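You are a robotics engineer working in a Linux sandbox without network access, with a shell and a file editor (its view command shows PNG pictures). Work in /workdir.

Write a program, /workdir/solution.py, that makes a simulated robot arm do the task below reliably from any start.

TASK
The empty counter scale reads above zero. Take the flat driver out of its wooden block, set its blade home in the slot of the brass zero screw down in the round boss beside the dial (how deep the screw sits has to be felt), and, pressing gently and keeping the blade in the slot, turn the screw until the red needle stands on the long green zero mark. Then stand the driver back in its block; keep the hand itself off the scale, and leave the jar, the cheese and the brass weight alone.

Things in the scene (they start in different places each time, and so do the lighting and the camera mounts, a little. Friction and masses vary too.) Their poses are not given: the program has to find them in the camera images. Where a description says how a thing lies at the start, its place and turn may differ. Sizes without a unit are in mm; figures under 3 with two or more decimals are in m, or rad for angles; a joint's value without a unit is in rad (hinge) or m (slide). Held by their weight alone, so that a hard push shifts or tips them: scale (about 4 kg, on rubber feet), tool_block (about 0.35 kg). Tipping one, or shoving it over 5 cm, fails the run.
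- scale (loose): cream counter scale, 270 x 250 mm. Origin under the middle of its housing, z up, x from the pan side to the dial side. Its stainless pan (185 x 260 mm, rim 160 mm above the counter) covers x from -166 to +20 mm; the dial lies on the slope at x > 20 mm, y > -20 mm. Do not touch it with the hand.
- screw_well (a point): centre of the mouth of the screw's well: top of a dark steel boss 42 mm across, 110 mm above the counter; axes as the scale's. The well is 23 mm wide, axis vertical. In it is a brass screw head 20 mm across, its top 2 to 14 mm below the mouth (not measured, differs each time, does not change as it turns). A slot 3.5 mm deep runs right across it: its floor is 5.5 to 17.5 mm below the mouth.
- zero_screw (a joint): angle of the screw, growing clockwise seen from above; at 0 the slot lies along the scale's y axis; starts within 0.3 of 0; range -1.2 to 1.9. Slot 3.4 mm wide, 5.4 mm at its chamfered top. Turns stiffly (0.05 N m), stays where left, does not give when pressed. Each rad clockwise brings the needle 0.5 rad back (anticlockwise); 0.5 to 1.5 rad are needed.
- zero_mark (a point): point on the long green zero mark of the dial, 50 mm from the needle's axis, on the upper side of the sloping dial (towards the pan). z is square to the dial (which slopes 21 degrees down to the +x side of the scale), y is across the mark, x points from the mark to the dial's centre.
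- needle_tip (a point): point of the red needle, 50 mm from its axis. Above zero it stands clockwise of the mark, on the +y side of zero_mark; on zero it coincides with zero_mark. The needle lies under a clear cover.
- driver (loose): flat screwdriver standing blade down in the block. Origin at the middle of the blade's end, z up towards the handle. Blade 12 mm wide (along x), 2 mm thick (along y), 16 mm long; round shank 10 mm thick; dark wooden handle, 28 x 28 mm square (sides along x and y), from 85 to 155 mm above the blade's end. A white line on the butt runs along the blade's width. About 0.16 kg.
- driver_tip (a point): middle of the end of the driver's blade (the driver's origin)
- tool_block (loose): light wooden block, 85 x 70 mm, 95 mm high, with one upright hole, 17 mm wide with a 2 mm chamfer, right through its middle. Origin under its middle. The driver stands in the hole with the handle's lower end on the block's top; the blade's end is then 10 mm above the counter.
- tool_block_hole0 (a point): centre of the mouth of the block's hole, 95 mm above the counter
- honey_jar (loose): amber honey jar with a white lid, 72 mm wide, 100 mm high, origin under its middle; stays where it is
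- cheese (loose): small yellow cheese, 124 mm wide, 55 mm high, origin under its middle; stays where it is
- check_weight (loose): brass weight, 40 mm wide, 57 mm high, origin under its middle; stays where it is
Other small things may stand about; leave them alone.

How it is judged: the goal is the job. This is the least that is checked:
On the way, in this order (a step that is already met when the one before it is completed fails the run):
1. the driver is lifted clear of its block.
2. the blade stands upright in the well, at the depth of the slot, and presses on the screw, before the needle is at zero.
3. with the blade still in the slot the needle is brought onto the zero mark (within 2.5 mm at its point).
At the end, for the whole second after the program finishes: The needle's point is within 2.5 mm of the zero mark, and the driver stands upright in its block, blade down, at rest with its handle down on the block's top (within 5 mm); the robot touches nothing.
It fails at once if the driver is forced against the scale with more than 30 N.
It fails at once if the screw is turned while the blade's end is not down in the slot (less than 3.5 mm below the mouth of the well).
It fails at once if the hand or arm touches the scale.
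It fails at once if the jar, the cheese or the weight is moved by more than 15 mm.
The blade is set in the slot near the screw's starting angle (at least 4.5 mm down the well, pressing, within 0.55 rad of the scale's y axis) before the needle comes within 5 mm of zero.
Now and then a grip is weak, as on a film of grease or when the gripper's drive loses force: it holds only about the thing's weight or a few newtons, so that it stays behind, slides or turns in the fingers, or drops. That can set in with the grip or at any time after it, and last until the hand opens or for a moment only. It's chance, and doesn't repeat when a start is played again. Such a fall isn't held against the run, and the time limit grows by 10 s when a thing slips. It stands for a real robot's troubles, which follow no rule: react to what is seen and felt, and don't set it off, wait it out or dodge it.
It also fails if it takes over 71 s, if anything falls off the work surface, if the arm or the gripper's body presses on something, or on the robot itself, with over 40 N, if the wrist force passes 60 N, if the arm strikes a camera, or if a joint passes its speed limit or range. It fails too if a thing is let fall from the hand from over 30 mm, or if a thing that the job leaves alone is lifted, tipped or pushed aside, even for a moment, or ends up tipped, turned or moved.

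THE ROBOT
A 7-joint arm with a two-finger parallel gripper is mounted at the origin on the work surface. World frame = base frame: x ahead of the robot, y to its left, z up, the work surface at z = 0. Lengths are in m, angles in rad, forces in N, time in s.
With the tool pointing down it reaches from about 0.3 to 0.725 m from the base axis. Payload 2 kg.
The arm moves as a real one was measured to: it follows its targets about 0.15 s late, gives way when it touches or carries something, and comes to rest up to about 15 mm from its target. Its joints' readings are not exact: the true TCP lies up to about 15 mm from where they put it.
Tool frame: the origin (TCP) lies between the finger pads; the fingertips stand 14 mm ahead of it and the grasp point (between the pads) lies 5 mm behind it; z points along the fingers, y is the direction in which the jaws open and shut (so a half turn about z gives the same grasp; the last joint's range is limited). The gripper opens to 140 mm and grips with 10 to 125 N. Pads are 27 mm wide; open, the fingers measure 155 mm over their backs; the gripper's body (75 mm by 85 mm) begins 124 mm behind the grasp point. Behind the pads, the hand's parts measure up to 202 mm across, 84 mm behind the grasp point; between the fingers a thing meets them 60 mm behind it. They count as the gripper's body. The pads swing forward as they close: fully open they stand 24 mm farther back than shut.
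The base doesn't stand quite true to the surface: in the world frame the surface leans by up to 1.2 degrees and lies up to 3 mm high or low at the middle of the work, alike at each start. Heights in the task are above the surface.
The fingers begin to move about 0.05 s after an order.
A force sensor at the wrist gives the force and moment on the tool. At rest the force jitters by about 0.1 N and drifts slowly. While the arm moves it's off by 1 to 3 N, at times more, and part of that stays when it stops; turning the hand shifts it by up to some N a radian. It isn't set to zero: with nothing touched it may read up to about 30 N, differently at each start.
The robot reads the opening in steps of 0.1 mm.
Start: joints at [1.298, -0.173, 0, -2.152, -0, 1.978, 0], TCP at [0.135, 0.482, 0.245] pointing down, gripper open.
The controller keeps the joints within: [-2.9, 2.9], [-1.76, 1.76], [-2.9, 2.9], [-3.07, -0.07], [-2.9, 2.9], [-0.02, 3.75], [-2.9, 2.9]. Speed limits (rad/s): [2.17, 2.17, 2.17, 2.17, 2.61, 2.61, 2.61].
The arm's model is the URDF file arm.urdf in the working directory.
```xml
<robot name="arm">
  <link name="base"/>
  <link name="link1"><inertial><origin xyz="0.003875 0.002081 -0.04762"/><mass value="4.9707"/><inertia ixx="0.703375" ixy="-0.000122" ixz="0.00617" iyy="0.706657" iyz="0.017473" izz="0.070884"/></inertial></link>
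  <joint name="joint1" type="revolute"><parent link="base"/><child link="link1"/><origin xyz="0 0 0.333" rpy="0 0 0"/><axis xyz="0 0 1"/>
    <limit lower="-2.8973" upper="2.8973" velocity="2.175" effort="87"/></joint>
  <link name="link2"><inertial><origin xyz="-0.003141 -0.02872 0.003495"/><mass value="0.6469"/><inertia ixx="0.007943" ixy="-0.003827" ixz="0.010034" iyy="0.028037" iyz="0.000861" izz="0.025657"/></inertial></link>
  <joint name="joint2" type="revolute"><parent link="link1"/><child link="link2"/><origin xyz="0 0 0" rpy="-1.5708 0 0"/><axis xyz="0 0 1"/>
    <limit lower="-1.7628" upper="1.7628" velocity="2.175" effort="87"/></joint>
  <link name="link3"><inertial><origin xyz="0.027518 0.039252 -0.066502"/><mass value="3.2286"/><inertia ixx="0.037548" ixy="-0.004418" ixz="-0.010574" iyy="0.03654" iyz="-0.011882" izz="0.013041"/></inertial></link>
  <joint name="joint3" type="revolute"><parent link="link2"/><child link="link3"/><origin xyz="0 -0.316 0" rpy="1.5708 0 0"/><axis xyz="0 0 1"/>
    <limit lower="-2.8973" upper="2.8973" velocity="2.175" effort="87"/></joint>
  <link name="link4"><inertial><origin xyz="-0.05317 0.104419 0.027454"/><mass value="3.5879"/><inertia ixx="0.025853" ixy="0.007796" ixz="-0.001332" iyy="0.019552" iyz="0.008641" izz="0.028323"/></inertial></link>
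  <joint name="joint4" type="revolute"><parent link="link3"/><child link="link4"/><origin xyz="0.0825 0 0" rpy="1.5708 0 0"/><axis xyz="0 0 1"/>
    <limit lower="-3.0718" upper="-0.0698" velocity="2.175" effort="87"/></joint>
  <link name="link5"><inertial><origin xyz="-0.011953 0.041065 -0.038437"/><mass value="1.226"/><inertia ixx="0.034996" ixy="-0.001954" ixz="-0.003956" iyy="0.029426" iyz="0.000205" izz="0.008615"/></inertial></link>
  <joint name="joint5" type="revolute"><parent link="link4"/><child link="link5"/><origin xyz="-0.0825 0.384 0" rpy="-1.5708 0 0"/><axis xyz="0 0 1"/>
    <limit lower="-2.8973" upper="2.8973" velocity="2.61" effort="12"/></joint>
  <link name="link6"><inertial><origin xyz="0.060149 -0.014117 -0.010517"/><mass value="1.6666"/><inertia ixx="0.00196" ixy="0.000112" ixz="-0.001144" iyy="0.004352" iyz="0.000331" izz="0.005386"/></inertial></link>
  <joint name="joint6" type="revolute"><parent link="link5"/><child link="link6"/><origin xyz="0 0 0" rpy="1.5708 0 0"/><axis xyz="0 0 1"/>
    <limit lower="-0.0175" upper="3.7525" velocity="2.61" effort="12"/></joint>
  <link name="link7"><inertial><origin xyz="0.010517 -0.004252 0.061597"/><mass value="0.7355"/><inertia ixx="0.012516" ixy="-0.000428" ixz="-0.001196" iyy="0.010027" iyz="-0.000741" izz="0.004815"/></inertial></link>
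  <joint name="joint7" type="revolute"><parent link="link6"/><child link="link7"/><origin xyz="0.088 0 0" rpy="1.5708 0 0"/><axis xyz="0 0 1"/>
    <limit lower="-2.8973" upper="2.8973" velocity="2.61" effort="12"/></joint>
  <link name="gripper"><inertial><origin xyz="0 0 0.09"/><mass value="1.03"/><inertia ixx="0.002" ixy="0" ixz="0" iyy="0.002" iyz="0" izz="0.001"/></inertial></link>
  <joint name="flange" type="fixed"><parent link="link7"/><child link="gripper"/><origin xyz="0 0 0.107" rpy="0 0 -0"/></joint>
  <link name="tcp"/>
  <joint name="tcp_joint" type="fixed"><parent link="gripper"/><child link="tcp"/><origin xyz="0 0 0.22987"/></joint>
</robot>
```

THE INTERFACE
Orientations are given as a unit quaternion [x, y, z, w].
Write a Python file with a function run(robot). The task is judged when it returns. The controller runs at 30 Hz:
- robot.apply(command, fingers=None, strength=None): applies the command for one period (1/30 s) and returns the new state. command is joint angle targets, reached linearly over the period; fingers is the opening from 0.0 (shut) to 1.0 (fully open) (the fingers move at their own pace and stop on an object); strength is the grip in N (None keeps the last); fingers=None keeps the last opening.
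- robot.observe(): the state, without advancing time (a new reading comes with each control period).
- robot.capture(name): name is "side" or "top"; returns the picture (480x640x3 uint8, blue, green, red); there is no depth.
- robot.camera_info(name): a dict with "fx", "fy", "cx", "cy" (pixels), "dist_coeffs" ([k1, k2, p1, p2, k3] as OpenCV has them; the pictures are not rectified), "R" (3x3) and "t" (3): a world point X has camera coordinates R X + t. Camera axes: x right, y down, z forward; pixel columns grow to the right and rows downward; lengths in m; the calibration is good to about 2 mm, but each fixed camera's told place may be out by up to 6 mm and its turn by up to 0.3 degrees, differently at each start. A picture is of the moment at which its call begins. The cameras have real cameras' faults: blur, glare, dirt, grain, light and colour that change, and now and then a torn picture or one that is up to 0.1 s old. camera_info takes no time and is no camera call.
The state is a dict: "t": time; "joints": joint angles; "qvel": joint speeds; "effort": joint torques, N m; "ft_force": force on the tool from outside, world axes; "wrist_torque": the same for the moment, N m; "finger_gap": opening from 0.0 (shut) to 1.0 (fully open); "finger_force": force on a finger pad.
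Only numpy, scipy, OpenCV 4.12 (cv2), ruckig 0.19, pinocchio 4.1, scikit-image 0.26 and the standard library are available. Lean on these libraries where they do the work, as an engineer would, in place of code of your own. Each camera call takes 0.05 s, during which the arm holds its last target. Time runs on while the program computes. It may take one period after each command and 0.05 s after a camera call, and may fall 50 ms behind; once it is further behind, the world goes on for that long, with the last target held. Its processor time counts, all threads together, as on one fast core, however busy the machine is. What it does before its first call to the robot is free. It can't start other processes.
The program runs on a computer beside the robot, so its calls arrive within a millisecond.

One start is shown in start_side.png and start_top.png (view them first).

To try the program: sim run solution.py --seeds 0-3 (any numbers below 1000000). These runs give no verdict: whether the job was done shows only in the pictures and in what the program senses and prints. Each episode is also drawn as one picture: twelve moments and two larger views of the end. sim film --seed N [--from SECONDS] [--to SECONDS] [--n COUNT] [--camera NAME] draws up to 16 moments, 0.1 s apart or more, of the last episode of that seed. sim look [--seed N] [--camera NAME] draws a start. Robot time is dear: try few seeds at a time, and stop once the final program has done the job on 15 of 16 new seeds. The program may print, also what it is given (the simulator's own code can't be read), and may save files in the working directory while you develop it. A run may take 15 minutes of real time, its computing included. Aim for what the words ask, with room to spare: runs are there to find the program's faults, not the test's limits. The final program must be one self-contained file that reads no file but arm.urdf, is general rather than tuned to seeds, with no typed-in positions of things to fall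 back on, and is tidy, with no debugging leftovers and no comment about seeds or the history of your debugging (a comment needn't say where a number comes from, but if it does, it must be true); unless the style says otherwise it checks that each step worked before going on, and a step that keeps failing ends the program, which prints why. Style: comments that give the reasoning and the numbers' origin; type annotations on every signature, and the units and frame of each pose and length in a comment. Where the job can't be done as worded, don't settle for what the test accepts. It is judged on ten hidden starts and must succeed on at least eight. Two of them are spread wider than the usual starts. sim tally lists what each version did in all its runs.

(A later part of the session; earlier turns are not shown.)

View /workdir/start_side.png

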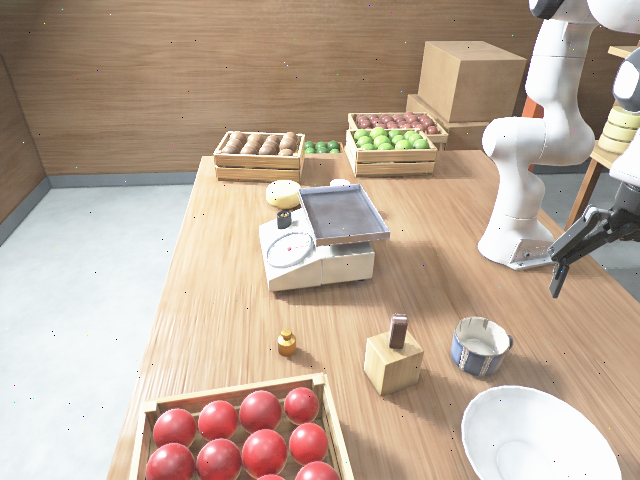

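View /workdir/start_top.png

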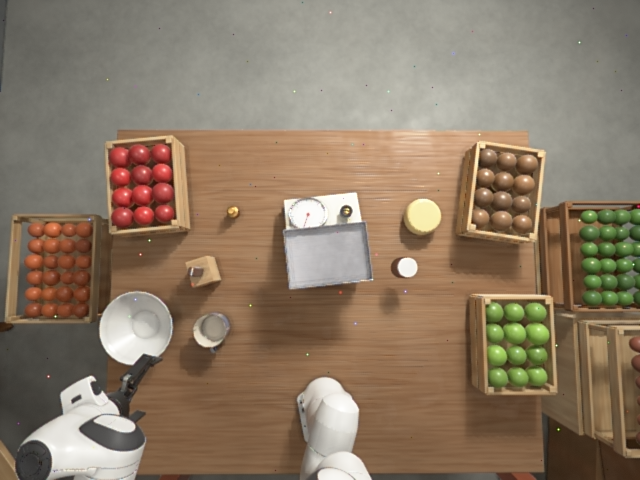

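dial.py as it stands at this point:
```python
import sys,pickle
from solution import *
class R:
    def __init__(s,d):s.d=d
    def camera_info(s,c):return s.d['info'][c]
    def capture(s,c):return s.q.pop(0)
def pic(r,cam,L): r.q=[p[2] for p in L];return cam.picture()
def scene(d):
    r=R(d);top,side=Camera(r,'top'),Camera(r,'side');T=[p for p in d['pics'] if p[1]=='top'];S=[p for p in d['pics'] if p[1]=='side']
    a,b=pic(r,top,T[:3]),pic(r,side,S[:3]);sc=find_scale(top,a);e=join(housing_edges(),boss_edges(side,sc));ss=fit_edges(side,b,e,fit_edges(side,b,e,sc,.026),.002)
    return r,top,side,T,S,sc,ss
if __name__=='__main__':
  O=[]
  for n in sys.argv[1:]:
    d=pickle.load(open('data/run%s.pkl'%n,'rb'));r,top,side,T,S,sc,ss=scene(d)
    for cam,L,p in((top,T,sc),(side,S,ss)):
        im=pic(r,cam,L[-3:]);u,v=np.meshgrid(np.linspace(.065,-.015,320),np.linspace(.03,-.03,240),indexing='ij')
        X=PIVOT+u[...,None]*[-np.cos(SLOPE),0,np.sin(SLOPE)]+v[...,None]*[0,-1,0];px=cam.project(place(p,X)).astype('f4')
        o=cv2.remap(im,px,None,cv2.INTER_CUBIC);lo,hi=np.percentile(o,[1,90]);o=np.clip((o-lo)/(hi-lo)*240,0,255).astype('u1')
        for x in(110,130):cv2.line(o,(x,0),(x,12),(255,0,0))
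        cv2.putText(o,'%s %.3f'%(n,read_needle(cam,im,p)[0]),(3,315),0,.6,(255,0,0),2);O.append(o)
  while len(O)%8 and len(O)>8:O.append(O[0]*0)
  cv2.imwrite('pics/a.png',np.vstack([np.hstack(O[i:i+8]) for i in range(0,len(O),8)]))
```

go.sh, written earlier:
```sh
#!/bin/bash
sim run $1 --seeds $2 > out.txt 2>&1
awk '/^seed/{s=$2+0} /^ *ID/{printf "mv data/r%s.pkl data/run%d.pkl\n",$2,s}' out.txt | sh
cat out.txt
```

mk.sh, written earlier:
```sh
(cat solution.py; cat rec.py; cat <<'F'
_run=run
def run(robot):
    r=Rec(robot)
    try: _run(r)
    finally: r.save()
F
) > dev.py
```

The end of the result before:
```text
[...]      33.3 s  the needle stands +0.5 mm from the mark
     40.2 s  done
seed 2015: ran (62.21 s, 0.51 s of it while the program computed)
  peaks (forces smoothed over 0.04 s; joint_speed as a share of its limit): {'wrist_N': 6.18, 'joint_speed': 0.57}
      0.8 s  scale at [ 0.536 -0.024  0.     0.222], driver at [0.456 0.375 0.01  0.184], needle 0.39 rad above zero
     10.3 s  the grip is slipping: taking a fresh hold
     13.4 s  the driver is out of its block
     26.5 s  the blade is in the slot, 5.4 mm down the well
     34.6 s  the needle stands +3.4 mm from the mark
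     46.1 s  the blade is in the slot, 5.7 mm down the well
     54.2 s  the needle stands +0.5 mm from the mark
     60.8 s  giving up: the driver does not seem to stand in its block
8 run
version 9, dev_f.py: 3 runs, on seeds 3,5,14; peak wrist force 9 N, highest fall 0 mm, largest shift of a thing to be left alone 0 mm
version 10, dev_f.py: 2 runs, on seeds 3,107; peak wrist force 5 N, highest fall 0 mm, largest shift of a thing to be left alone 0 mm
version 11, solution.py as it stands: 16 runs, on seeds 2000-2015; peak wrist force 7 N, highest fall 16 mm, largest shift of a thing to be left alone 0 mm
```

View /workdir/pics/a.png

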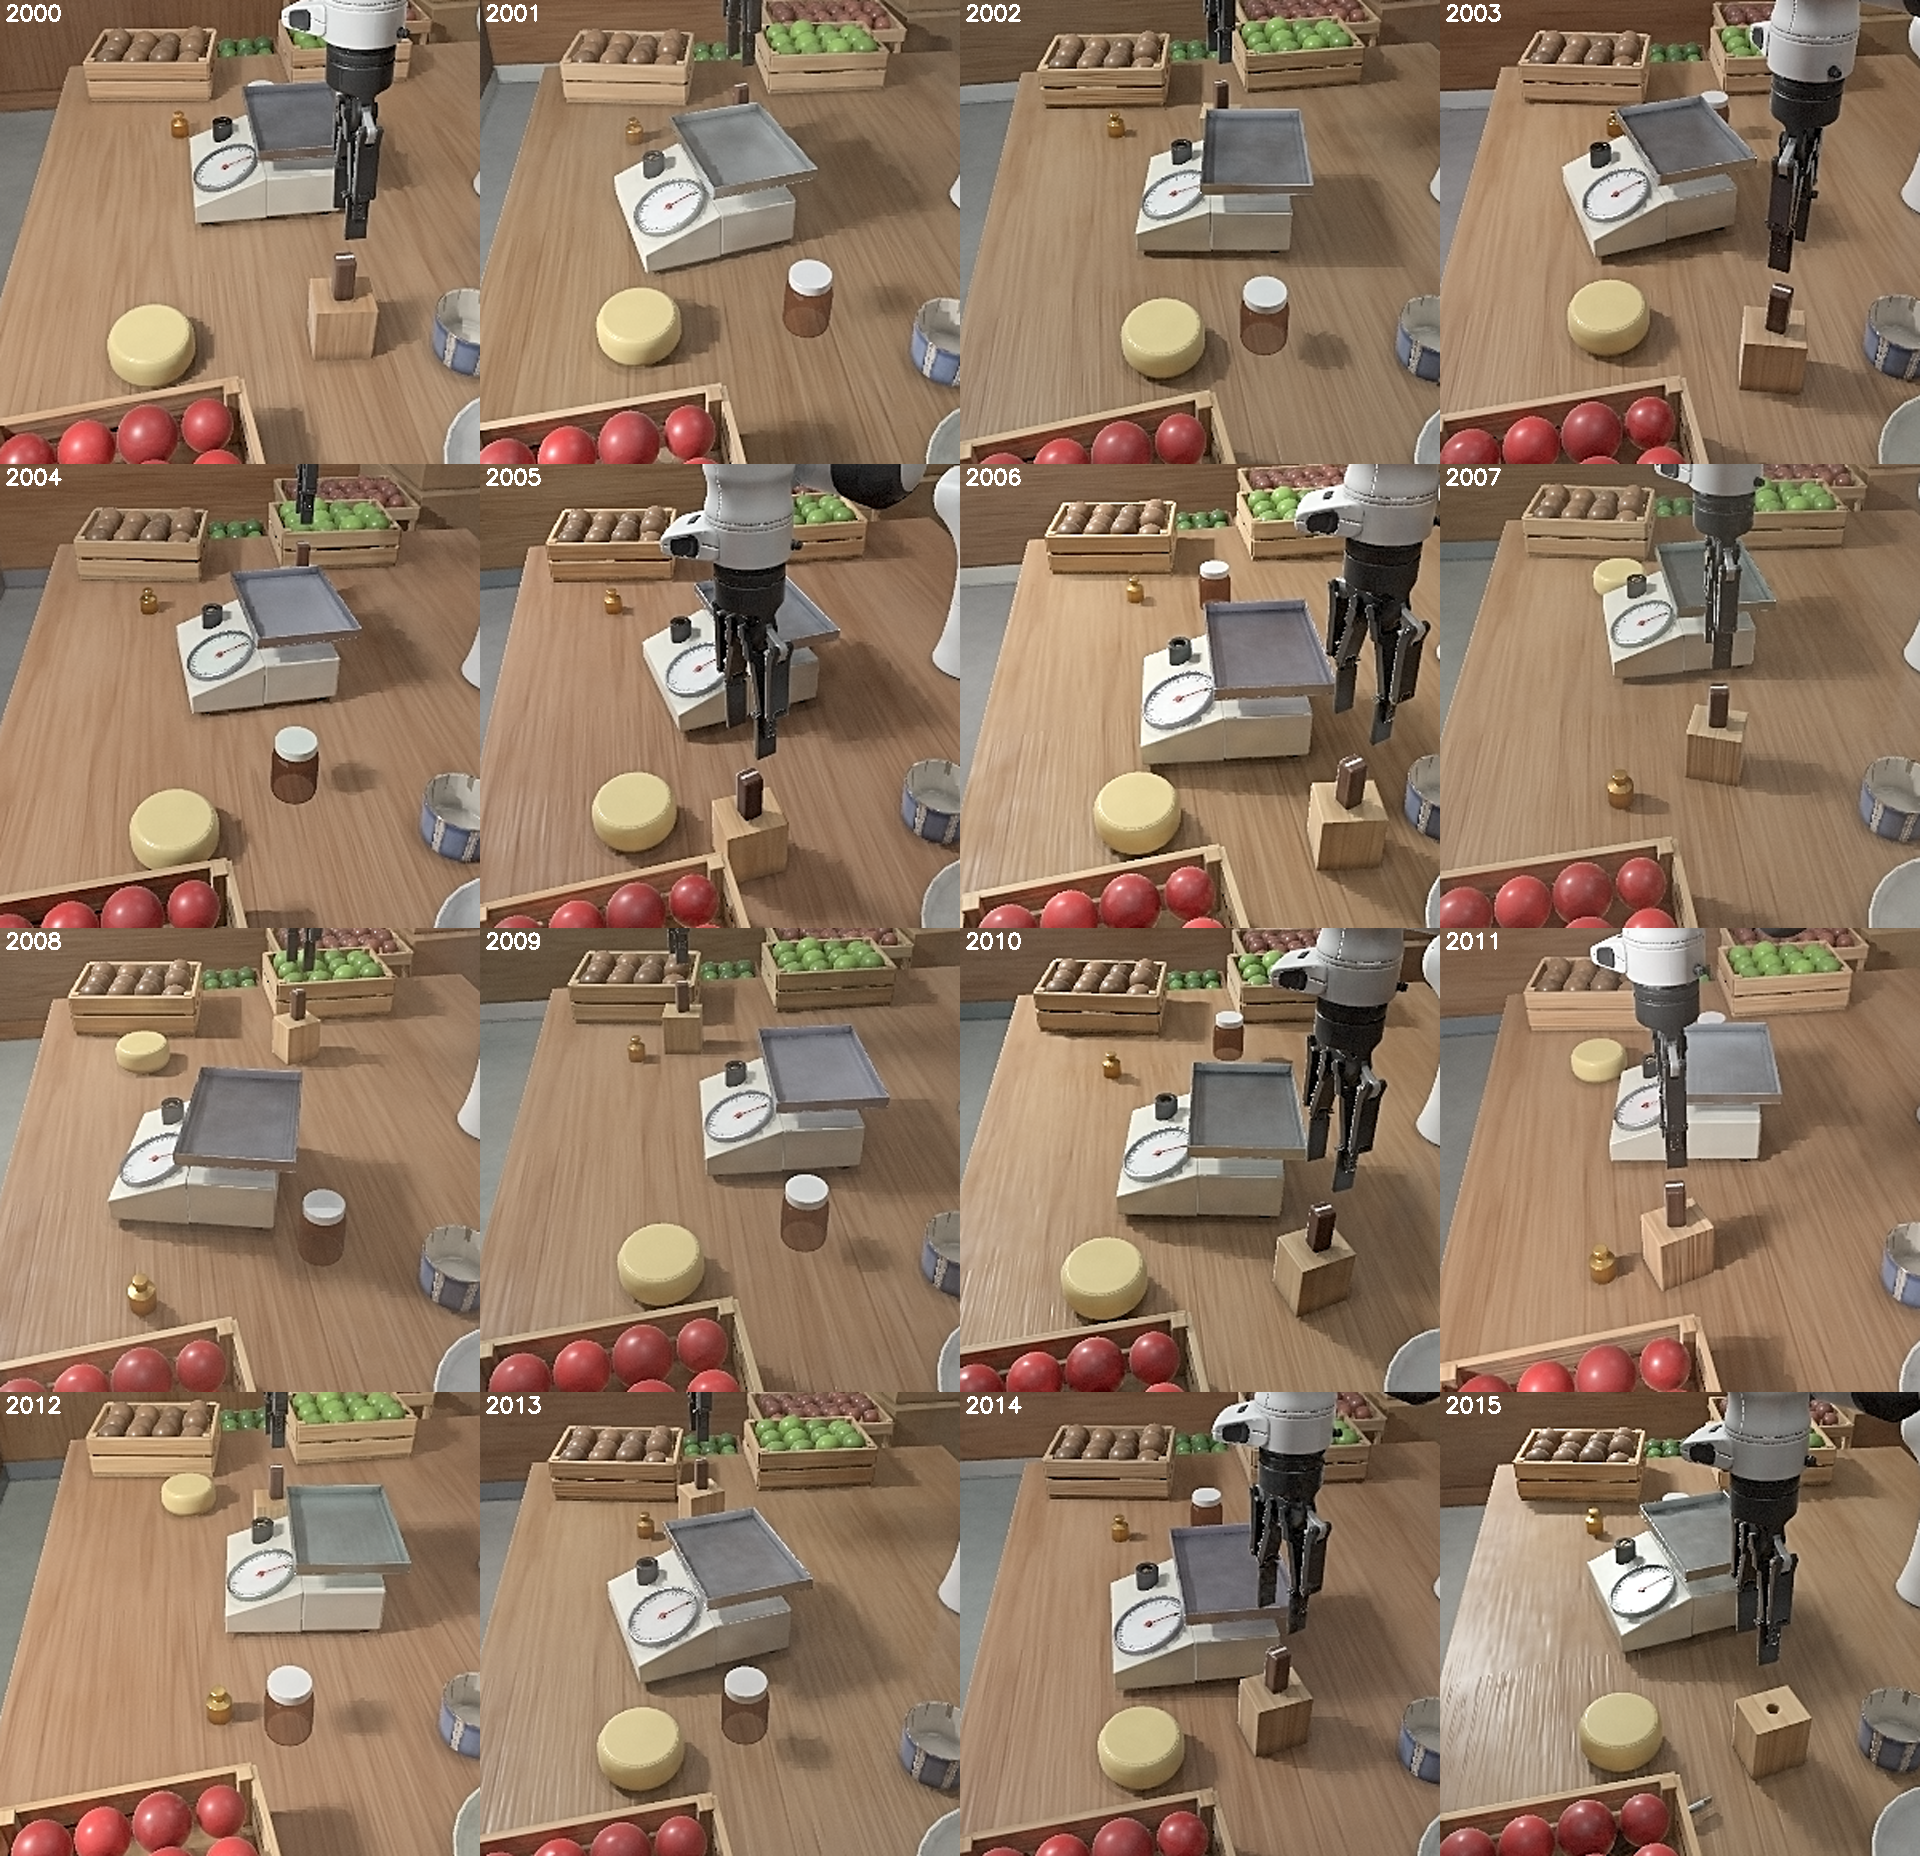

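```bash
cd /workdir; sim film --seed 2015 --from 54 --to 60 --n 16 --camera side; sim film --seed 2012 --from 15 --to 30 --n 6 --camera side; ./go.sh dev.py 2012,2015 | grep -v -e drawn; export OMP_NUM_THREADS=1; python3 sv.py 2012 2015;  python3 dial.py 2012 >/dev/null; cp pics/a.png pics/b.png; python3 sv.py 2012 2015 >/dev/null; ls -t pics/part*
```

```text
picture: /workdir/pics/part_1_2015.png
picture: /workdir/pics/part_2_2012.png
seed 2012: stopped at 67.89 s: the program stopped with an error, or used up its computing time (67.89 s, 0.76 s of it while the program computed)
  peaks (forces smoothed over 0.04 s; joint_speed as a share of its limit): {'wrist_N': 6.98, 'joint_speed': 0.59}
  printed:
    Traceback (most recent call last):
      File "/workdir/dev.py", line 1309, in run
        finally: r.save()
                 ~~~~~~^^
      File "/workdir/dev.py", line 1301, in save
        pickle.dump(dict(log=s.log,pics=s.pics,info=s.info,sights=_SL),open('data/r%s.pkl'%s.id,'wb'));print('ID',s.id)
        ~~~~~~~~~~~^^^^^^^^^^^^^^^^^^^^^^^^^^^^^^^^^^^^^^^^^^^^^^^^^^^^^^^^^^^^^^^^^^^^^^^^^^^^^^^^^^^
    OSError: [Errno 27] File too large
      0.8 s  scale at [ 0.438  0.014  0.    -0.101], driver at [ 0.453 -0.187  0.01   0.027], needle 0.43 rad above zero
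     13.0 s  the driver is out of its block
     20.8 s  the blade does not find the boss
     27.9 s  the driver is not to be seen over the well
     38.9 s  the blade came down on the boss, not in the well
     52.0 s  the blade is in the slot, 8.5 mm down the well
     60.7 s  the needle stands -0.8 mm from the mark
     67.7 s  done
seed 2015: ran (44.4 s, 0.5 s of it while the program computed)
  peaks (forces smoothed over 0.04 s; joint_speed as a share of its limit): {'wrist_N': 3.73, 'joint_speed': 0.57}
  printed:
      0.9 s  scale at [ 0.536 -0.024  0.     0.222], driver at [0.456 0.375 0.01  0.184], needle 0.39 rad above zero
     11.9 s  the driver is out of its block
     25.0 s  the blade is in the slot, 5.1 mm down the well
     35.8 s  the needle stands +1.2 mm from the mark
     43.0 s  done
    ID 538396
2 run
pics/part_2_2012.png
pics/part_1_2015.png
pics/part_0_3.png
Traceback (most recent call last):
  File "/workdir/sv.py", line 17, in <module>
    side,O=sights(n);row=[]
           ~~~~~~^^^
  File "/workdir/sv.py", line 7, in sights
    d,A=get(n);r,top,side,T,S,sc,ss=scene(d)
        ~~~^^^
  File "/workdir/pl.py", line 7, in get
    d=pickle.load(open('data/run%s.pkl'%n,'rb'));L=d['log'];A={k:np.array([l[k] for l in L]) for k in L[0] if k!='fingers'}
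                  ~~~~^^^^^^^^^^^^^^^^^^^^^^^^^
FileNotFoundError: [Errno 2] No such file or directory: 'data/run2012.pkl'
Traceback (most recent call last):
  File "/workdir/dial.py", line 15, in <module>
    d=pickle.load(open('data/run%s.pkl'%n,'rb'));r,top,side,T,S,sc,ss=scene(d)
                  ~~~~^^^^^^^^^^^^^^^^^^^^^^^^^
FileNotFoundError: [Errno 2] No such file or directory: 'data/run2012.pkl'
Traceback (most recent call last):
  File "/workdir/sv.py", line 17, in <module>
    side,O=sights(n);row=[]
           ~~~~~~^^^
  File "/workdir/sv.py", line 7, in sights
    d,A=get(n);r,top,side,T,S,sc,ss=scene(d)
        ~~~^^^
  File "/workdir/pl.py", line 7, in get
    d=pickle.load(open('data/run%s.pkl'%n,'rb'));L=d['log'];A={k:np.array([l[k] for l in L]) for k in L[0] if k!='fingers'}
                  ~~~~^^^^^^^^^^^^^^^^^^^^^^^^^
FileNotFoundError: [Errno 2] No such file or directory: 'data/run2012.pkl'
```

View /workdir/pics/part_1_2015.png

View /workdir/pics/part_2_2012.png

```bash
cd /workdir; ls -la data/r[0-9]*.pkl; ls pics/film*2015*
```

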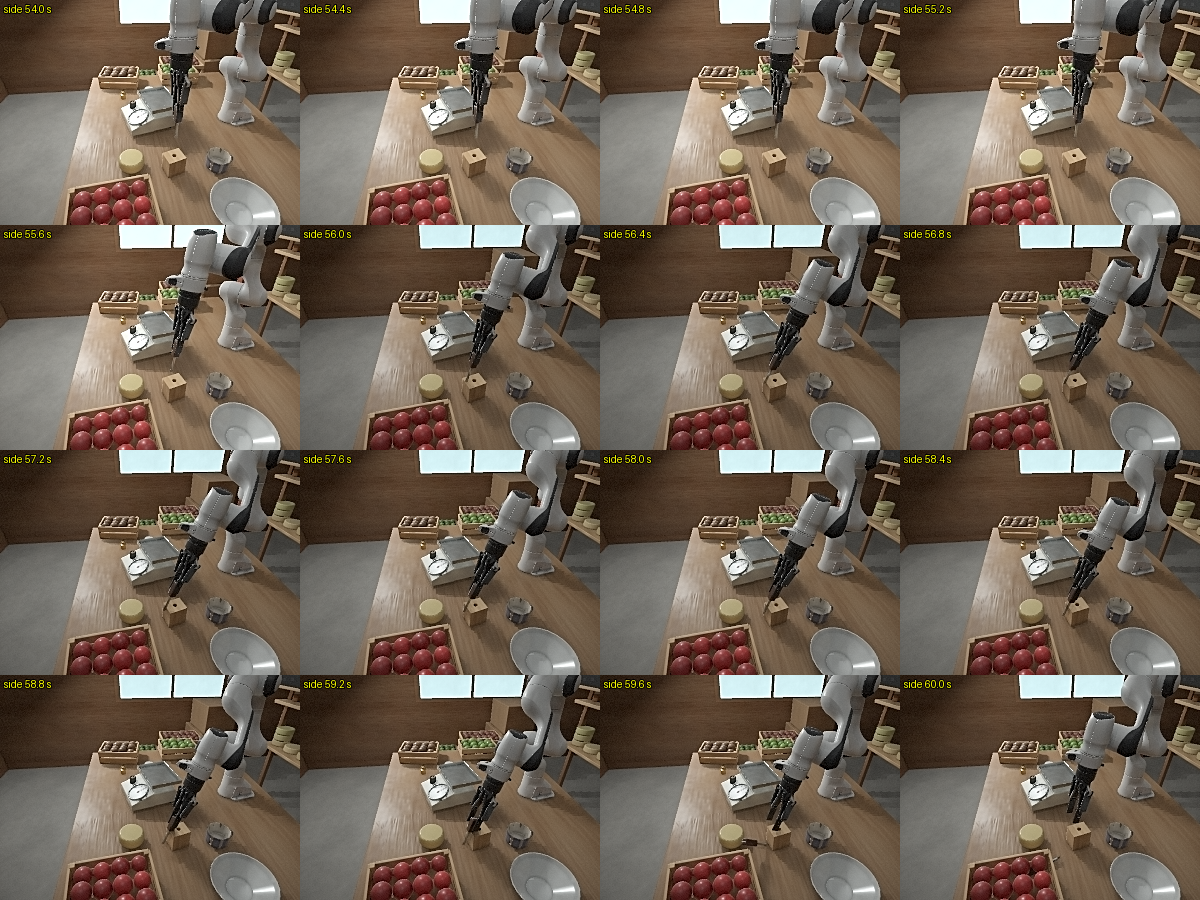

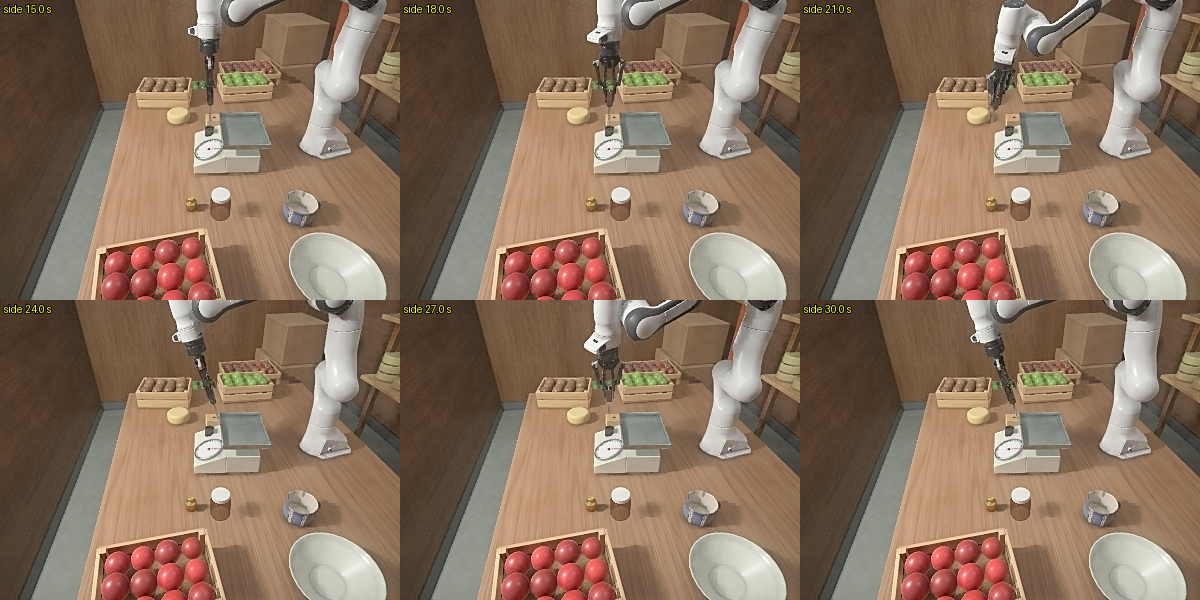

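```text
-rw-r--r-- 1 agent agent 67108864 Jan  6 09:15 data/r857446.pkl
pics/film_75_2015.png
pics/film_77_2015.png
```

```bash
cd /workdir && sed -n 1,660p solution.py
```

```bash
cd /workdir && sed -n 660,1300p solution.py
```

```bash
cd /workdir && cat rec.py mk.sh go.sh sv.py faults.txt; ls -la data | head -60
```

```text
"""Zero a counter scale with a flat screwdriver, then stand the driver back in its block.

Neither the cameras nor the arm know where they are to better than a centimetre, and the slot
allows a millimetre or two. So the cameras only find things roughly; every fine position is
either felt, or seen as a difference within one picture (the blade against the boss).

Lengths are in m, angles in rad, forces in N, times in s. "World" is the robot's base frame.
The "arm's world" and a "camera's world" are that frame as the joint readings or that camera
have it. A "pose" is [x, y, z, yaw] of an upright thing; yaw is anticlockwise from above.
"""
from __future__ import annotations

from collections import deque
from dataclasses import dataclass
from typing import Any, Iterator

import cv2
import numpy as np
import pinocchio as pin
import ruckig
from scipy.optimize import least_squares
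from scipy.special import expit

Array = np.ndarray
Edges = tuple[Array, Array]  # points on a thing's edges (m) and unit tangents, in its own frame

cv2.setNumThreads(1)  # all threads' time is charged, so more of them gain nothing

UP = np.array([0.0, 0.0, 1.0])

# The scale, in its own frame (m). Heights of pan and well and the slope are from the task;
# the rest was measured in both cameras' pictures of 24 starts.
PAN_X, PAN_HALF_Y, PAN_Z = (-0.166, 0.020), 0.130, (0.140, 0.160)
FRONT_X, FRONT_Z, HOUSING_HALF_Y = 0.135, 0.050, 0.125  # lower edge of the sloping face
SLOPE = np.radians(21.0)
WELL = np.array([0.0655, -0.077, 0.110])
BOSS_RADIUS, WELL_RADIUS = 0.021, 0.0115
PIVOT = np.array([0.0715, 0.048, 0.083])  # where the needle meets its axis
HUB_RADIUS = 0.006  # red cap on that axis
GEAR = 0.5  # rad of needle per rad of screw
# Mix of blue, green and red in which the needle stands out. The top camera smears colour, so
# it goes by darkness; in the side camera, redness tells the needle from shadows.
NEEDLE_TINT = {"top": np.array([0.0, -1.0, 0.0]), "side": np.array([-0.5, -0.5, 1.0])}

# The driver, along its own z from the blade's end (m), and its block, all from the task.
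BLADE_HALF, BLADE_LENGTH, SHANK_RADIUS = np.array([0.006, 0.001]), 0.016, 0.005
HANDLE_HALF, HANDLE_Z = 0.014, (0.085, 0.155)
BLOCK_HALF, BLOCK_TOP, TIP_AT_REST = np.array([0.0425, 0.035]), 0.095, 0.010
SHOULDER_Z, ROUNDING = 0.013, 0.003  # the shank's lower end and the handle's edges, as seen
BUTT_Z = TIP_AT_REST + HANDLE_Z[1]


class Failure(Exception):
    """A step has failed for good; the message says why."""


class Setback(Failure):
    """A step has failed in a way that another try may mend."""


class Dropped(Failure):
    """The driver has left the hand."""


def rot_z(yaw: float) -> Array:
    """Rotation matrix of `yaw` rad about z."""
    c, s = np.cos(yaw), np.sin(yaw)
    return np.array([[c, -s, 0.0], [s, c, 0.0], [0.0, 0.0, 1.0]])


def place(pose: Array, points: Array) -> Array:
    """World positions (m) of `points` given in the frame of a thing at `pose`."""
    return np.asarray(points) @ rot_z(pose[3]).T + pose[:3]


def beyond(value: Array | float, band: float) -> Array:
    """The part of `value` that lies outside +-band."""
    return value - np.clip(value, -band, band)


# ---------------------------------------------------------------------------------- seeing


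class Camera:
    """A fixed pinhole camera, at the place it is said to be."""

    def __init__(self, robot: Any, name: str) -> None:
        info = robot.camera_info(name)
        self.robot, self.name = robot, name
        self.rotation, self.shift = np.asarray(info["R"]), np.asarray(info["t"])
        self.focal = np.array([info["fx"], info["fy"]])
        self.centre = np.array([info["cx"], info["cy"]])
        self.distortion = np.asarray(info["dist_coeffs"], float)
        self.position = -self.rotation.T @ self.shift  # world, m

    def project(self, points: Array) -> Array:
        """Pixels (column, row) of world points (m)."""
        local = np.asarray(points) @ self.rotation.T + self.shift
        return local[..., :2] / local[..., 2:] * self.focal + self.centre

    def rightward(self, point: Array) -> Array:
        """Level world unit vector square to the line of sight to `point` (world, m)."""
        across = np.cross(point - self.position, UP)
        return across / np.linalg.norm(across)

    def picture(self) -> Array:
        """Median of three frames, which outvotes a torn one, with stuck pixels mended."""
        a, b, c = (self.robot.capture(self.name) for _ in range(3))
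        image = np.maximum(np.minimum(a, b), np.minimum(np.maximum(a, b), c))
        ring = np.ones((3, 3), np.uint8)
        ring[1, 1] = 0
        # A stuck pixel stands far out from all eight neighbours; a thin line does not.
        excess = np.maximum(cv2.subtract(image, cv2.dilate(image, ring)),
                            cv2.subtract(cv2.erode(image, ring), image))
        stuck = cv2.bitwise_not(cv2.inRange(excess, (0, 0, 0), (45, 45, 45)))
        cv2.copyTo(cv2.medianBlur(image, 3), stuck, image)
        if self.distortion.any():
            matrix = np.diag([*self.focal, 1.0])
            matrix[:2, 2] = self.centre
            image = cv2.undistort(image, matrix, self.distortion)
        return image.astype(np.float32)


def sample(image: Array, pixels: Array) -> Array:
    """Interpolated colours at an array of pixels of any shape (..., 2)."""
    grid = pixels.astype(np.float32).reshape(-1, *pixels.shape[-2:])
    values = cv2.remap(image, grid, None, cv2.INTER_LINEAR, borderMode=cv2.BORDER_REPLICATE)
    return values.reshape(*pixels.shape[:-1], -1)


def plan_view(camera: Camera, image: Array, height: float, cell: float) -> tuple[Array, Array]:
    """Log brightness of the level plane at `height` (m) in front of the robot, in cells of
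    `cell` m, and the world point of each cell. The log makes contrasts alike in any light."""
    x, y = np.meshgrid(np.arange(0.10, 0.86, cell), np.arange(-0.58, 0.58, cell), indexing="ij")
    points = np.dstack([x, y, np.full_like(x, height)])
    return np.log(sample(image, camera.project(points)) + 8.0), points


def polyline(corners: list[tuple[float, float, float]], count: int) -> Edges:
    """`count` edge points on each straight stretch between `corners` (m)."""
    ends = np.array(corners)
    steps = np.diff(ends, axis=0)
    points = ends[:-1, None] + ((np.arange(count) + 0.5) / count)[:, None] * steps[:, None]
    tangents = steps / np.linalg.norm(steps, axis=1, keepdims=True)
    return points.reshape(-1, 3), np.repeat(tangents, count, axis=0)


def arc(centre: Array, radius: float, start: float, stop: float, count: int) -> Edges:
    """Edge points on a level arc (m, rad)."""
    angle = np.linspace(start, stop, count, endpoint=False)
    cos, sin, zero = np.cos(angle), np.sin(angle), np.zeros(count)
    return centre + radius * np.c_[cos, sin, zero], np.c_[-sin, cos, zero]


def join(*parts: Edges) -> Edges:
    """Several sets of edges as one."""
    return np.vstack([p[0] for p in parts]), np.vstack([p[1] for p in parts])


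def slope_z(x: Array | float) -> Array | float:
    """Height (m) of the scale's sloping face at `x` (m, scale frame)."""
    return FRONT_Z + (FRONT_X - x) * np.tan(SLOPE)


def housing_edges() -> Edges:
    """The pan's rim and the outline of the sloping face, in the scale's frame."""
    (back, front), y, z = np.add(PAN_X, [0.002, -0.002]), PAN_HALF_Y - 0.002, PAN_Z[1]
    pan = [(back, -y, z), (front, -y, z), (front, y, z), (back, y, z), (back, -y, z)]
    y = HOUSING_HALF_Y
    face = [(0.04, -y, slope_z(0.04)), (FRONT_X, -y, FRONT_Z), (FRONT_X, y, FRONT_Z),
            (0.02, y, slope_z(0.02))]
    return join(polyline(pan, 12), polyline(face, 20))


def boss_edges(camera: Camera, scale: Array) -> Edges:
    """Outline of the boss and its well (scale frame) as a camera beside the scale sees them."""
    right = rot_z(-scale[3]) @ camera.rightward(place(scale, WELL))
    heading = np.arctan2(right[1], right[0])
    foot, along = arc(WELL, BOSS_RADIUS, heading + np.pi, heading + 2 * np.pi, 12)
    foot[:, 2], along[:, 2] = slope_z(foot[:, 0]), -along[:, 0] * np.tan(SLOPE)
    flanks = [WELL + side * BOSS_RADIUS * right for side in (-1, 1)]
    return join(arc(WELL, BOSS_RADIUS, heading, heading + np.pi, 14), (foot, along),
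                arc(WELL, WELL_RADIUS, 0.0, 2 * np.pi, 10),
                *(polyline([tuple(p), (p[0], p[1], slope_z(p[0]))], 9) for p in flanks))


def edge_normals(camera: Camera, edges: Edges, pose: Array) -> tuple[Array, Array]:
    """Pixels of the edge points of a thing at `pose`, and unit normals to the edges there."""
    pixels = camera.project(place(pose, edges[0]))
    along = camera.project(place(pose, edges[0] + 1e-3 * edges[1])) - pixels
    return pixels, along[:, ::-1] * [1, -1] / np.linalg.norm(along, axis=1, keepdims=True)


def contrast(image: Array, pixels: Array, normals: Array) -> Array:
    """Size of the colour step across edges at `pixels`."""
    step = sample(image, pixels + 0.7 * normals) - sample(image, pixels - 0.7 * normals)
    return np.linalg.norm(step, axis=-1)


def fit_edges(camera: Camera, image: Array, edges: Edges, pose: Array, reach: float,
              turn: bool = True) -> Array:
    """The pose, at most `reach` m from `pose` and at its height, that lays `edges` on the
    picture's edges. The yaw is kept unless `turn` is set."""
    _, normals = edge_normals(camera, edges, pose)
    ticks = np.arange(-reach, reach + 1e-6, 0.002)
    shifts = np.array([(x, y, 0.0) for x in ticks for y in ticks])
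    pixels = camera.project(place(pose, edges[0]) + shifts[:, None])
    # The root keeps a few very strong edges from outvoting the many.
    pose = pose + np.append(shifts[np.sqrt(contrast(image, pixels, normals)).sum(1).argmax()], 0.0)
    free = np.eye(4)[[0, 1, 3] if turn else [0, 1]]
    for window in (2.0, 1.5, 1.2):  # pixels searched to each side of an edge
        pixels, normals = edge_normals(camera, edges, pose)
        offsets = np.arange(-window, window + 0.01, 0.1)
        best = contrast(image, pixels + offsets[:, None, None] * normals, normals).argmax(0)
        found = (best > 0) & (best < len(offsets) - 1)
        seen = pixels + offsets[best, None] * normals

        def misfit(change: Array) -> Array:
            drawn = camera.project(place(pose + change @ free, edges[0]))
            return ((drawn - seen) * normals).sum(1) * found

        pose = pose + least_squares(misfit, np.zeros(len(free)), loss="soft_l1", f_scale=0.3,
                                    x_scale=0.01, max_nfev=6).x @ free
    return pose


def edge_directions(image: Array) -> Array:
    """Edge direction as (cos, sin) of twice its angle: blind to the contrast's size and sign."""
    dx, dy = (cv2.Sobel(image, -1, *order, scale=0.125).reshape(*image.shape[:2], -1)
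              for order in ((1, 0), (0, 1)))
    xx, yy, xy = (cv2.GaussianBlur(np.einsum("ijk,ijk->ij", a, b), (0, 0), 0.8)
                  for a, b in ((dx, dx), (dy, dy), (dx, dy)))
    return np.dstack([xx - yy, 2 * xy]) / (xx + yy + 0.003)[..., None]


def peaks(scores: Array, spacing: int, count: int) -> Array:
    """Rows and columns of the `count` highest local maxima, `spacing` cells apart."""
    highest = cv2.dilate(scores, np.ones((2 * spacing + 1,) * 2, np.uint8))
    found = np.argwhere((scores == highest) & (scores > 0))
    return found[np.argsort(-scores[tuple(found.T)])[:count]]


def find_scale(camera: Camera, image: Array) -> Array:
    """Pose of the scale in the overhead camera. Rectangles of the pan's size are candidates
    (its shadow is one); the housing and the boss beside them decide."""
    cell, half = 0.007, 24
    view, points = plan_view(camera, image, PAN_Z[1], cell)
    directions = edge_directions(view)
    corners = prism(np.ptp(PAN_X) / 2, PAN_HALF_Y, 0.0, 0.0)[[0, 2, 6, 4]]
    yaws, scores = np.arange(-0.9, 0.91, 0.06), []  # the dial faces away from the robot
    for yaw in yaws:
        mask = np.zeros((2 * half + 1, 2 * half + 1), np.uint8)
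        outline = (corners @ rot_z(yaw).T)[:, 1::-1] / cell + half
        cv2.fillConvexPoly(mask, np.int32(outline * 16), 255, cv2.LINE_AA, 4)
        template = edge_directions(mask.astype(np.float32) / 255)
        scores.append(cv2.matchTemplate(directions, template, cv2.TM_CCORR) / (template ** 2).sum())
    edges = join(housing_edges(), arc(WELL, BOSS_RADIUS, 0.0, 2 * np.pi, 24))
    fits = []
    for row, column in peaks(np.max(scores, axis=0), 3, 4):
        yaw = yaws[np.argmax([score[row, column] for score in scores])]
        middle = np.array([*points[row + half, column + half, :2], 0.0, yaw])
        pose = np.append(place(middle, [-np.mean(PAN_X), 0.0, 0.0]), yaw)
        pose = fit_edges(camera, image, edges, pose, 0.008)
        fits.append((np.percentile(contrast(image, *edge_normals(camera, edges, pose)), 30), *pose))
    if not fits or max(fits)[0] < 5.0:  # grey levels
        raise Failure("the scale is not to be seen")
    return fit_edges(camera, image, edges, np.array(max(fits)[1:]), 0.002)


def pixel_grid(image: Array, around: Array, margin: float) -> tuple[Array, Array]:
    """Pixels (n, 2) in the box that holds the pixels `around` with a margin, and their colours."""
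    low = np.clip(np.floor(around.min(0) - margin), 0, None).astype(int)
    high = np.minimum(np.ceil(around.max(0) + margin) + 1, image.shape[1::-1]).astype(int)
    rows, columns = np.mgrid[low[1]:high[1], low[0]:high[0]].reshape(2, -1)
    return np.c_[columns, rows], image[rows, columns]


def cover(pixels: Array, corners: Array, blur: float = 0.3) -> Array:
    """How far (0 to 1) each pixel is covered by the convex hull of `corners` (pixels)."""
    hull = corners[cv2.convexHull(corners.astype(np.float32), returnPoints=False)[:, 0]]
    sides = np.roll(hull, -1, axis=0) - hull
    inward = sides[:, ::-1] * [-1, 1] / np.linalg.norm(sides, axis=1, keepdims=True)
    return expit((pixels @ inward.T - (hull * inward).sum(1)).min(1) / blur)


def unexplained(basis: Array, values: Array) -> tuple[Array, Array]:
    """What is left of `values` after the best mix of the columns of `basis`, and that mix."""
    mix = np.linalg.solve(basis.T @ basis + 1e-6 * np.eye(basis.shape[1]), basis.T @ values)
    return values - basis @ mix, mix


def prism(half_x: float, half_y: float, low: float, high: float) -> Array:
    """Corners (m) of an upright box about the z axis."""
    return np.array([(x, y, z) for x in (-half_x, half_x) for y in (-half_y, half_y)
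                     for z in (low, high)])


def score_handle(camera: Camera, image: Array, spot: Array) -> tuple[float, float]:
    """How much the butt of the standing driver seems to be at `spot` (world, m), and its yaw.
    Fruit and crates have glints and dark gaps too, so all of the signs are asked for at once."""
    def light(points: Array) -> Array:
        return np.log(sample(image, camera.project(points)) + 8.0)

    yaws = np.linspace(-np.pi / 2, np.pi / 2, 16, endpoint=False)
< truncated lines 305-400 >
...sed from a pivot half a pixel off.
    shifts = np.mgrid[-2:3, -2:3].reshape(2, -1).T
    shift = max(shifts, key=lambda s: cover(pixels - s, hub) @ (red - np.median(red))).astype(float)
    shift += least_squares(lambda s: explain(np.array([*(shift + s), np.pi / 2, -0.6]))[0],
                           np.zeros(2), max_nfev=6).x
    start = min((np.array([*shift, angle, -0.6]) for angle in np.arange(-0.5, 1.2, 0.05)), key=cost)
    fit = least_squares(lambda f: explain(f)[0], start, x_scale=[1, 1, 0.1, 1], max_nfev=15,
                        bounds=([-np.inf] * 3 + [-1.1], [np.inf] * 3 + [0.5]))
    left, mix = explain(fit.x)
    tint = colours[keep, 2] - colours[keep, 1]
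    hub_is_red = tint[cover(pixels - fit.x[:2], hub).argmax()] > np.median(tint) + 5.0
    if not hub_is_red or min(mix[:2]) < left.std() or np.hypot(*fit.x[:2]) > 3.0:
        return 0.0, np.inf
    variance = np.linalg.pinv(fit.jac.T @ fit.jac)[2, 2] * left.var()
    # The fit's errors are not independent from pixel to pixel, and the scale's yaw adds its own.
    return float(fit.x[2]), float(np.hypot(2 * np.sqrt(variance), 0.012))


@dataclass
class Sighting:
    """Where the held driver is seen, less where it was expected. One camera gives no depth."""

    right: float  # the tip, along Camera.rightward (m)
    up: float  # the tip, upward (m); a tip that is farther off looks higher too
    lean: float  # the handle, to the right of the tip (rad)


def sight_driver(camera: Camera, image: Array, empty: Array, expected: pin.SE3) -> Sighting | None:
    """Find the held driver near `expected` (its frame in the world) by what it hides of `empty`,
    a picture of the scene without it. None if it is not there."""
    right = camera.rightward(expected.translation)
    away = np.cross(UP, right)
    ring = arc(np.zeros(3), SHANK_RADIUS, 0.0, 2 * np.pi, 8)[0]
    full, cut = HANDLE_HALF, HANDLE_HALF - ROUNDING
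    parts = (prism(*BLADE_HALF, 0.0, BLADE_LENGTH),
             np.vstack([ring + SHOULDER_Z * UP, ring + HANDLE_Z[0] * UP]),
             np.vstack([prism(cut, cut, *HANDLE_Z),
                        prism(full, cut, HANDLE_Z[0] + ROUNDING, HANDLE_Z[1]),
                        prism(cut, full, HANDLE_Z[0] + ROUNDING, HANDLE_Z[1])]))

    def draw(fit: Array, points: Array) -> Array:
        """fit: the fields of a Sighting."""
        turned = np.asarray(points) @ (pin.exp3(fit[2] * away) @ expected.rotation).T
        return camera.project(expected.translation + fit[0] * right + fit[1] * UP + turned)

    def covers(fit: Array, pixels: Array) -> tuple[Array, Array, Array]:
        blade, shank, handle = (cover(pixels, draw(fit, part)) for part in parts)
        return blade * (1 - shank), shank * (1 - handle), handle

    # From below the tip to the handle's lower end; the fingers hide what is higher.
    frame = np.array([side * 0.024 * (right @ expected.rotation) + z * UP
                      for side in (-1, 1) for z in (-0.008, 0.090)])
    window, _ = pixel_grid(image, draw(np.zeros(3), frame), 0.0)
    (left, top), (width, height) = window[0], window[-1] - window[0] + 1
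    reach = 20  # pixels: the cameras' and the arm's errors, and a slide in the fingers
    area = np.s_[max(top - reach, 0):top + height + reach,
                 max(left - reach, 0):left + width + reach]
    # A flickering lamp lays bands across the picture, so each row is matched in brightness.
    ratio = (image[area[0], ::8] + 10.0) / (empty[area[0], ::8] + 10.0)
    empty = empty.copy()
    empty[area[0]] *= np.median(ratio, axis=1, keepdims=True)
    change = np.log((image[area] + 10.0) / (empty[area] + 10.0))
    change = np.tanh(np.linalg.norm(change - np.median(change, axis=(0, 1)), axis=2) / 0.25)
    leans = np.arange(-0.25, 0.26, 0.05)
    templates = (sum(covers(np.array([0.0, 0.0, lean]), window)).reshape(height, width)
                 for lean in leans)
    scores = np.array([cv2.matchTemplate(change, np.float32(t), cv2.TM_CCOEFF_NORMED)
                       for t in templates])
    origin = np.zeros(3)
    to_pixels = np.array([draw(0.01 * axis, origin) - draw(origin, origin)
                          for axis in np.eye(3)[:2]]) / 0.01

    def refine(start: Array) -> tuple[float, Array]:
        """Draw the driver over the background, in colours of its own. Returns the share of the
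        picture's change that this leaves unexplained, and the fit."""
        pixels, colours = pixel_grid(image, draw(start, frame), 0.0)
        behind = empty[pixels[:, 1], pixels[:, 0]]
        # The arm shades the scene, so the ground's brightness may vary down the window.
        rows = np.interp(pixels[:, 1], pixels[[0, -1], 1], [0.0, 3.0])
        bands = np.clip(1 - abs(rows[:, None] - np.arange(4)), 0.0, None)

        def left_over(driver: Array, ground: Array) -> Array:
            return np.concatenate([
                unexplained(np.c_[driver, ground * behind[:, k:k + 1]], colours[:, k])[0]
                for k in range(3)])

        def misfit(step: Array) -> Array:
            blade, shank, handle = covers(start + step, pixels)
            tip, butt = draw(start + step, np.array([origin, 0.1 * UP]))
            across = (pixels - tip) @ ((butt - tip)[::-1] * [1, -1]) / np.linalg.norm(butt - tip)
            shades = np.c_[blade, shank, shank * across, shank * rows, shank * rows ** 2,
                           handle, handle * across]
            return left_over(shades, (1 - blade - shank - handle)[:, None] * bands)

        fit = least_squares(misfit, origin, x_scale=[0.002, 0.002, 0.03], max_nfev=12, ftol=1e-3)
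        return fit.fun.var() / left_over(bands[:, :0], bands).var(), start + fit.x

    # A dark finger can match the outline as well as a handle that is the colour of the wall.
    fits = []
    for row, column in peaks(scores.max(0), 2, 3):
        shift = np.array([column + area[1].start - left, row + area[0].start - top])
        lean = leans[scores[:, row, column].argmax()]
        fits.append(refine(np.append(shift @ np.linalg.inv(to_pixels), lean)))
        if fits[-1][0] < 0.1:
            break
    share, fit = min(fits, key=lambda pair: pair[0], default=(1.0, origin))
    return Sighting(*map(float, fit)) if share < 0.45 else None


# ---------------------------------------------------------------------------------- moving

DT = 1 / 30
# The arm is a soft spring about its target, with dry friction in every joint. These are rounded
# from a fit to its logged efforts (joint 5 did not move, so its values are guesses): a spring and
# damper per joint (N m/rad, N m s/rad), another pair at the flange (N/m and N m/rad; N s/m and
# N m s/rad), and each joint's friction and its typical offset (N m).
JOINT_SPRING = np.array([40.0, 30.0, 50.0, 25.0, 35.0, 25.0, 10.0])
JOINT_DAMPER = np.array([6.0, 6.0, 5.0, 6.0, 3.0, 2.2, 1.1])
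FLANGE_SPRING, FLANGE_DAMPER = np.repeat([750.0, 15.0], 3), np.repeat([36.0, 2.0], 3)
FRICTION = np.array([1.0, 1.7, 1.05, 0.72, 0.8, 0.84, 0.37])
FRICTION_OFFSET = np.array([0.6, -1.4, 0.3, 0.5, 0.0, 0.07, 0.0])
STEERED = [0, 1, 3, 4, 5, 6]  # joint 3 stays put, so a pose always has the same joint errors
WRIST_RANGE = 2.87  # rad each way for joint 7, whose angle is the hand's bearing less its yaw
FULL_GAP = 0.140  # m between the open jaws
POINTING_DOWN = np.diag([1.0, -1.0, -1.0])


class Arm:
    """Steers an upright frame fixed in the hand: the TCP at first, later the driver's tip.
    Its poses are in the world as the joint readings have it."""

    def __init__(self, robot: Any) -> None:
        self.model = pin.buildModelFromUrdf("arm.urdf")
        self.data = self.model.createData()
        self.tcp, self.flange = self.model.getFrameId("tcp"), self.model.getFrameId("gripper")
        self.robot = robot
        self.state = robot.observe()
        self.command = np.array(self.state["joints"])
        self.plan = deque([self.command] * 3, maxlen=3)  # the last joint angles aimed at
        self.sliding = np.zeros(7)  # -1 to 1: which way each joint is pushed over its friction
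        self.offset = FRICTION_OFFSET.copy()
        self.gap, self.strength = FULL_GAP, 20.0
        self.wrenches: deque[Array] = deque(maxlen=6)
        self.zero = np.zeros(6)
        self.pose = np.zeros(4)  # the pose aimed at
        self.set_tool(pin.SE3(POINTING_DOWN, np.zeros(3)))

    def frame(self, joints: Array | None = None) -> pin.SE3:
        """The steered frame in the world, at `joints` or else at the joints' readings."""
        joints = self.state["joints"] if joints is None else joints
        pin.framesForwardKinematics(self.model, self.data, joints)
        return self.data.oMf[self.tcp] * self.tool

    def where(self, joints: Array | None = None) -> Array:
        """The same as a pose, with the yaw taken within half a turn of the one aimed at."""
        frame = self.frame(joints)
        heading = rot_z(-self.pose[3]) @ frame.rotation[:, 0]
        return np.append(frame.translation, self.pose[3] + np.arctan2(heading[1], heading[0]))

    def set_tool(self, tool: pin.SE3) -> None:
        """Steer the frame `tool` (given in the TCP's frame) from now on; it is eased upright."""
        self.tool = tool
        self.pose = self.where(self.plan[-1])
        self.tilt = pin.log3(self.frame(self.plan[-1]).rotation @ rot_z(-self.pose[3]))

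    def jacobian(self, joints: Array, frame: int) -> Array:
        """6 x 7 Jacobian of a frame of the model, in world axes."""
        return pin.computeFrameJacobian(self.model, self.data, joints, frame,
                                        pin.LOCAL_WORLD_ALIGNED)

    def solve(self) -> Array:
        """Joint angles for the pose aimed at, by Newton steps from the last ones."""
        aim = pin.SE3(pin.exp3(self.tilt) @ rot_z(self.pose[3]), self.pose[:3])
        goal = aim * self.tool.inverse()
        joints = self.plan[-1].copy()
        for _ in range(2):
            now = self.frame(joints) * self.tool.inverse()
            error = np.r_[goal.translation - now.translation,
                          pin.log3(goal.rotation @ now.rotation.T)]
            jacobian = self.jacobian(joints, self.tcp)[:, STEERED]
            joints[STEERED] += np.linalg.solve(jacobian.T @ jacobian + 1e-5 * np.eye(6),
                                               jacobian.T @ error)
        return joints

    def send(self) -> None:
        """Repeat the last command for one period, so that the arm keeps quite still."""
        self.state = self.robot.apply(self.command, self.gap / FULL_GAP, self.strength)
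        self.wrenches.append(np.r_[self.state["ft_force"], self.state["wrist_torque"]])

    def step(self, pressing: bool = False) -> None:
        """Track `pose` for one period. The target is set off by just what overcomes friction,
        damping and inertia; gains were tuned on a model with the fitted constants. While
        `pressing`, falling short in z is what makes the force, so it does not count as error."""
        self.tilt = self.tilt * max(0.0, 1 - 0.3 * DT / (np.linalg.norm(self.tilt) + 1e-9))
        joints = self.solve()
        speed = (joints - self.plan[-1]) / DT
        if abs(speed).max() > 2.1 or abs(joints[6]) > WRIST_RANGE:  # 2.17 rad/s is the limit
            raise Failure("the way leads out of the arm's reach")
        acceleration = (joints - 2 * self.plan[-1] + self.plan[-2]) / DT ** 2
        error = (self.plan[0] + self.plan[1]) / 2 - self.state["joints"]  # commands act late
        self.plan.append(joints)
        if pressing:
            jacobian = self.jacobian(joints, self.tcp)
            upward = np.linalg.solve(jacobian[:, STEERED], np.eye(6)[2])
            error[STEERED] -= upward * (jacobian[2] @ error)
        jacobian = self.jacobian(joints, self.flange)
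        spring = np.diag(JOINT_SPRING) + jacobian.T @ (FLANGE_SPRING[:, None] * jacobian)
        damper = np.diag(JOINT_DAMPER) + jacobian.T @ (FLANGE_DAMPER[:, None] * jacobian)
        wanted = speed * DT + 0.5 * beyond(error, 4.5e-4)  # rad; 0.5 mrad of it calls for full push
        self.sliding = np.clip(self.sliding + wanted / 5e-4, -1, 1)
        if abs(speed).max() < 0.35:  # in quick moves the error is mostly lag, not offset
            self.offset += 2.0 * DT * spring @ np.clip(error, -0.006, 0.006)
        torque = 0.9 * FRICTION * self.sliding + self.offset + 0.85 * damper @ speed
        if not pressing:
            inertia = pin.crba(self.model, self.data, joints)
            inertia = np.triu(inertia) + np.triu(inertia, 1).T + 0.1 * np.eye(7)
            torque += 0.8 * inertia @ np.clip(acceleration, -6.0, 6.0)
        self.command = joints + 0.33 * np.clip(error, -0.01, 0.01) + np.linalg.solve(spring, torque)
        self.send()

    def wrench(self, periods: int = 2) -> Array:
        """Force (N) and moment (N m) on the tool since the last tare, in world axes."""
        return np.mean(list(self.wrenches)[-periods:], axis=0) - self.zero

    def tare(self) -> None:
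        """Take the last few readings as zero. The sensor's offset wanders with every move."""
        self.zero = np.mean(self.wrenches, axis=0)

    def path(self, goal: Array, speed: float, acceleration: float) -> Iterator[Array]:
        """Poses, one a period, on a smooth way to the pose `goal` (m/s, m/s^2). It is planned in
        radius and bearing, so that a long move swings around the base instead of past it."""
        ends = [[np.hypot(x, y), np.arctan2(y, x), z, yaw] for x, y, z, yaw in (self.pose, goal)]
        per_metre = np.array([1.0, 1.0 / max(ends[0][0], ends[1][0]), 1.0])
        request, trajectory = ruckig.InputParameter(4), ruckig.Trajectory(4)
        request.current_position, request.target_position = ends
        request.max_velocity = [*speed * per_metre, 1.5]
        request.max_acceleration = [*acceleration * per_metre, 4.0]
        request.max_jerk = [*5.0 * per_metre, 20.0]
        request.synchronization = ruckig.Synchronization.Phase
        ruckig.Ruckig(4).calculate(request, trajectory)
        for time in np.arange(DT, trajectory.duration + DT, DT):
            radius, bearing, z, yaw = trajectory.at_time(min(time, trajectory.duration))[0]
            yield np.array([radius * np.cos(bearing), radius * np.sin(bearing), z, yaw])

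    def move(self, goal: Array, speed: float = 0.35, acceleration: float = 0.8,
             guard: float = 15.0) -> bool:
        """Go to the pose `goal`. Stops and returns False if the force changes by `guard` N."""
        before = self.wrench(6)[:3]
        for pose in self.path(goal, speed, acceleration):
            self.pose = pose
            self.step()
            if np.linalg.norm(self.wrench()[:3] - before) > guard:
                self.let_be()
                return False
        return True

    def let_be(self) -> None:
        """Aim at where the arm is now, which takes the load off whatever it leans on."""
        self.pose = self.where()
        self.plan.extend([self.solve()] * 3)
        self.step()
```

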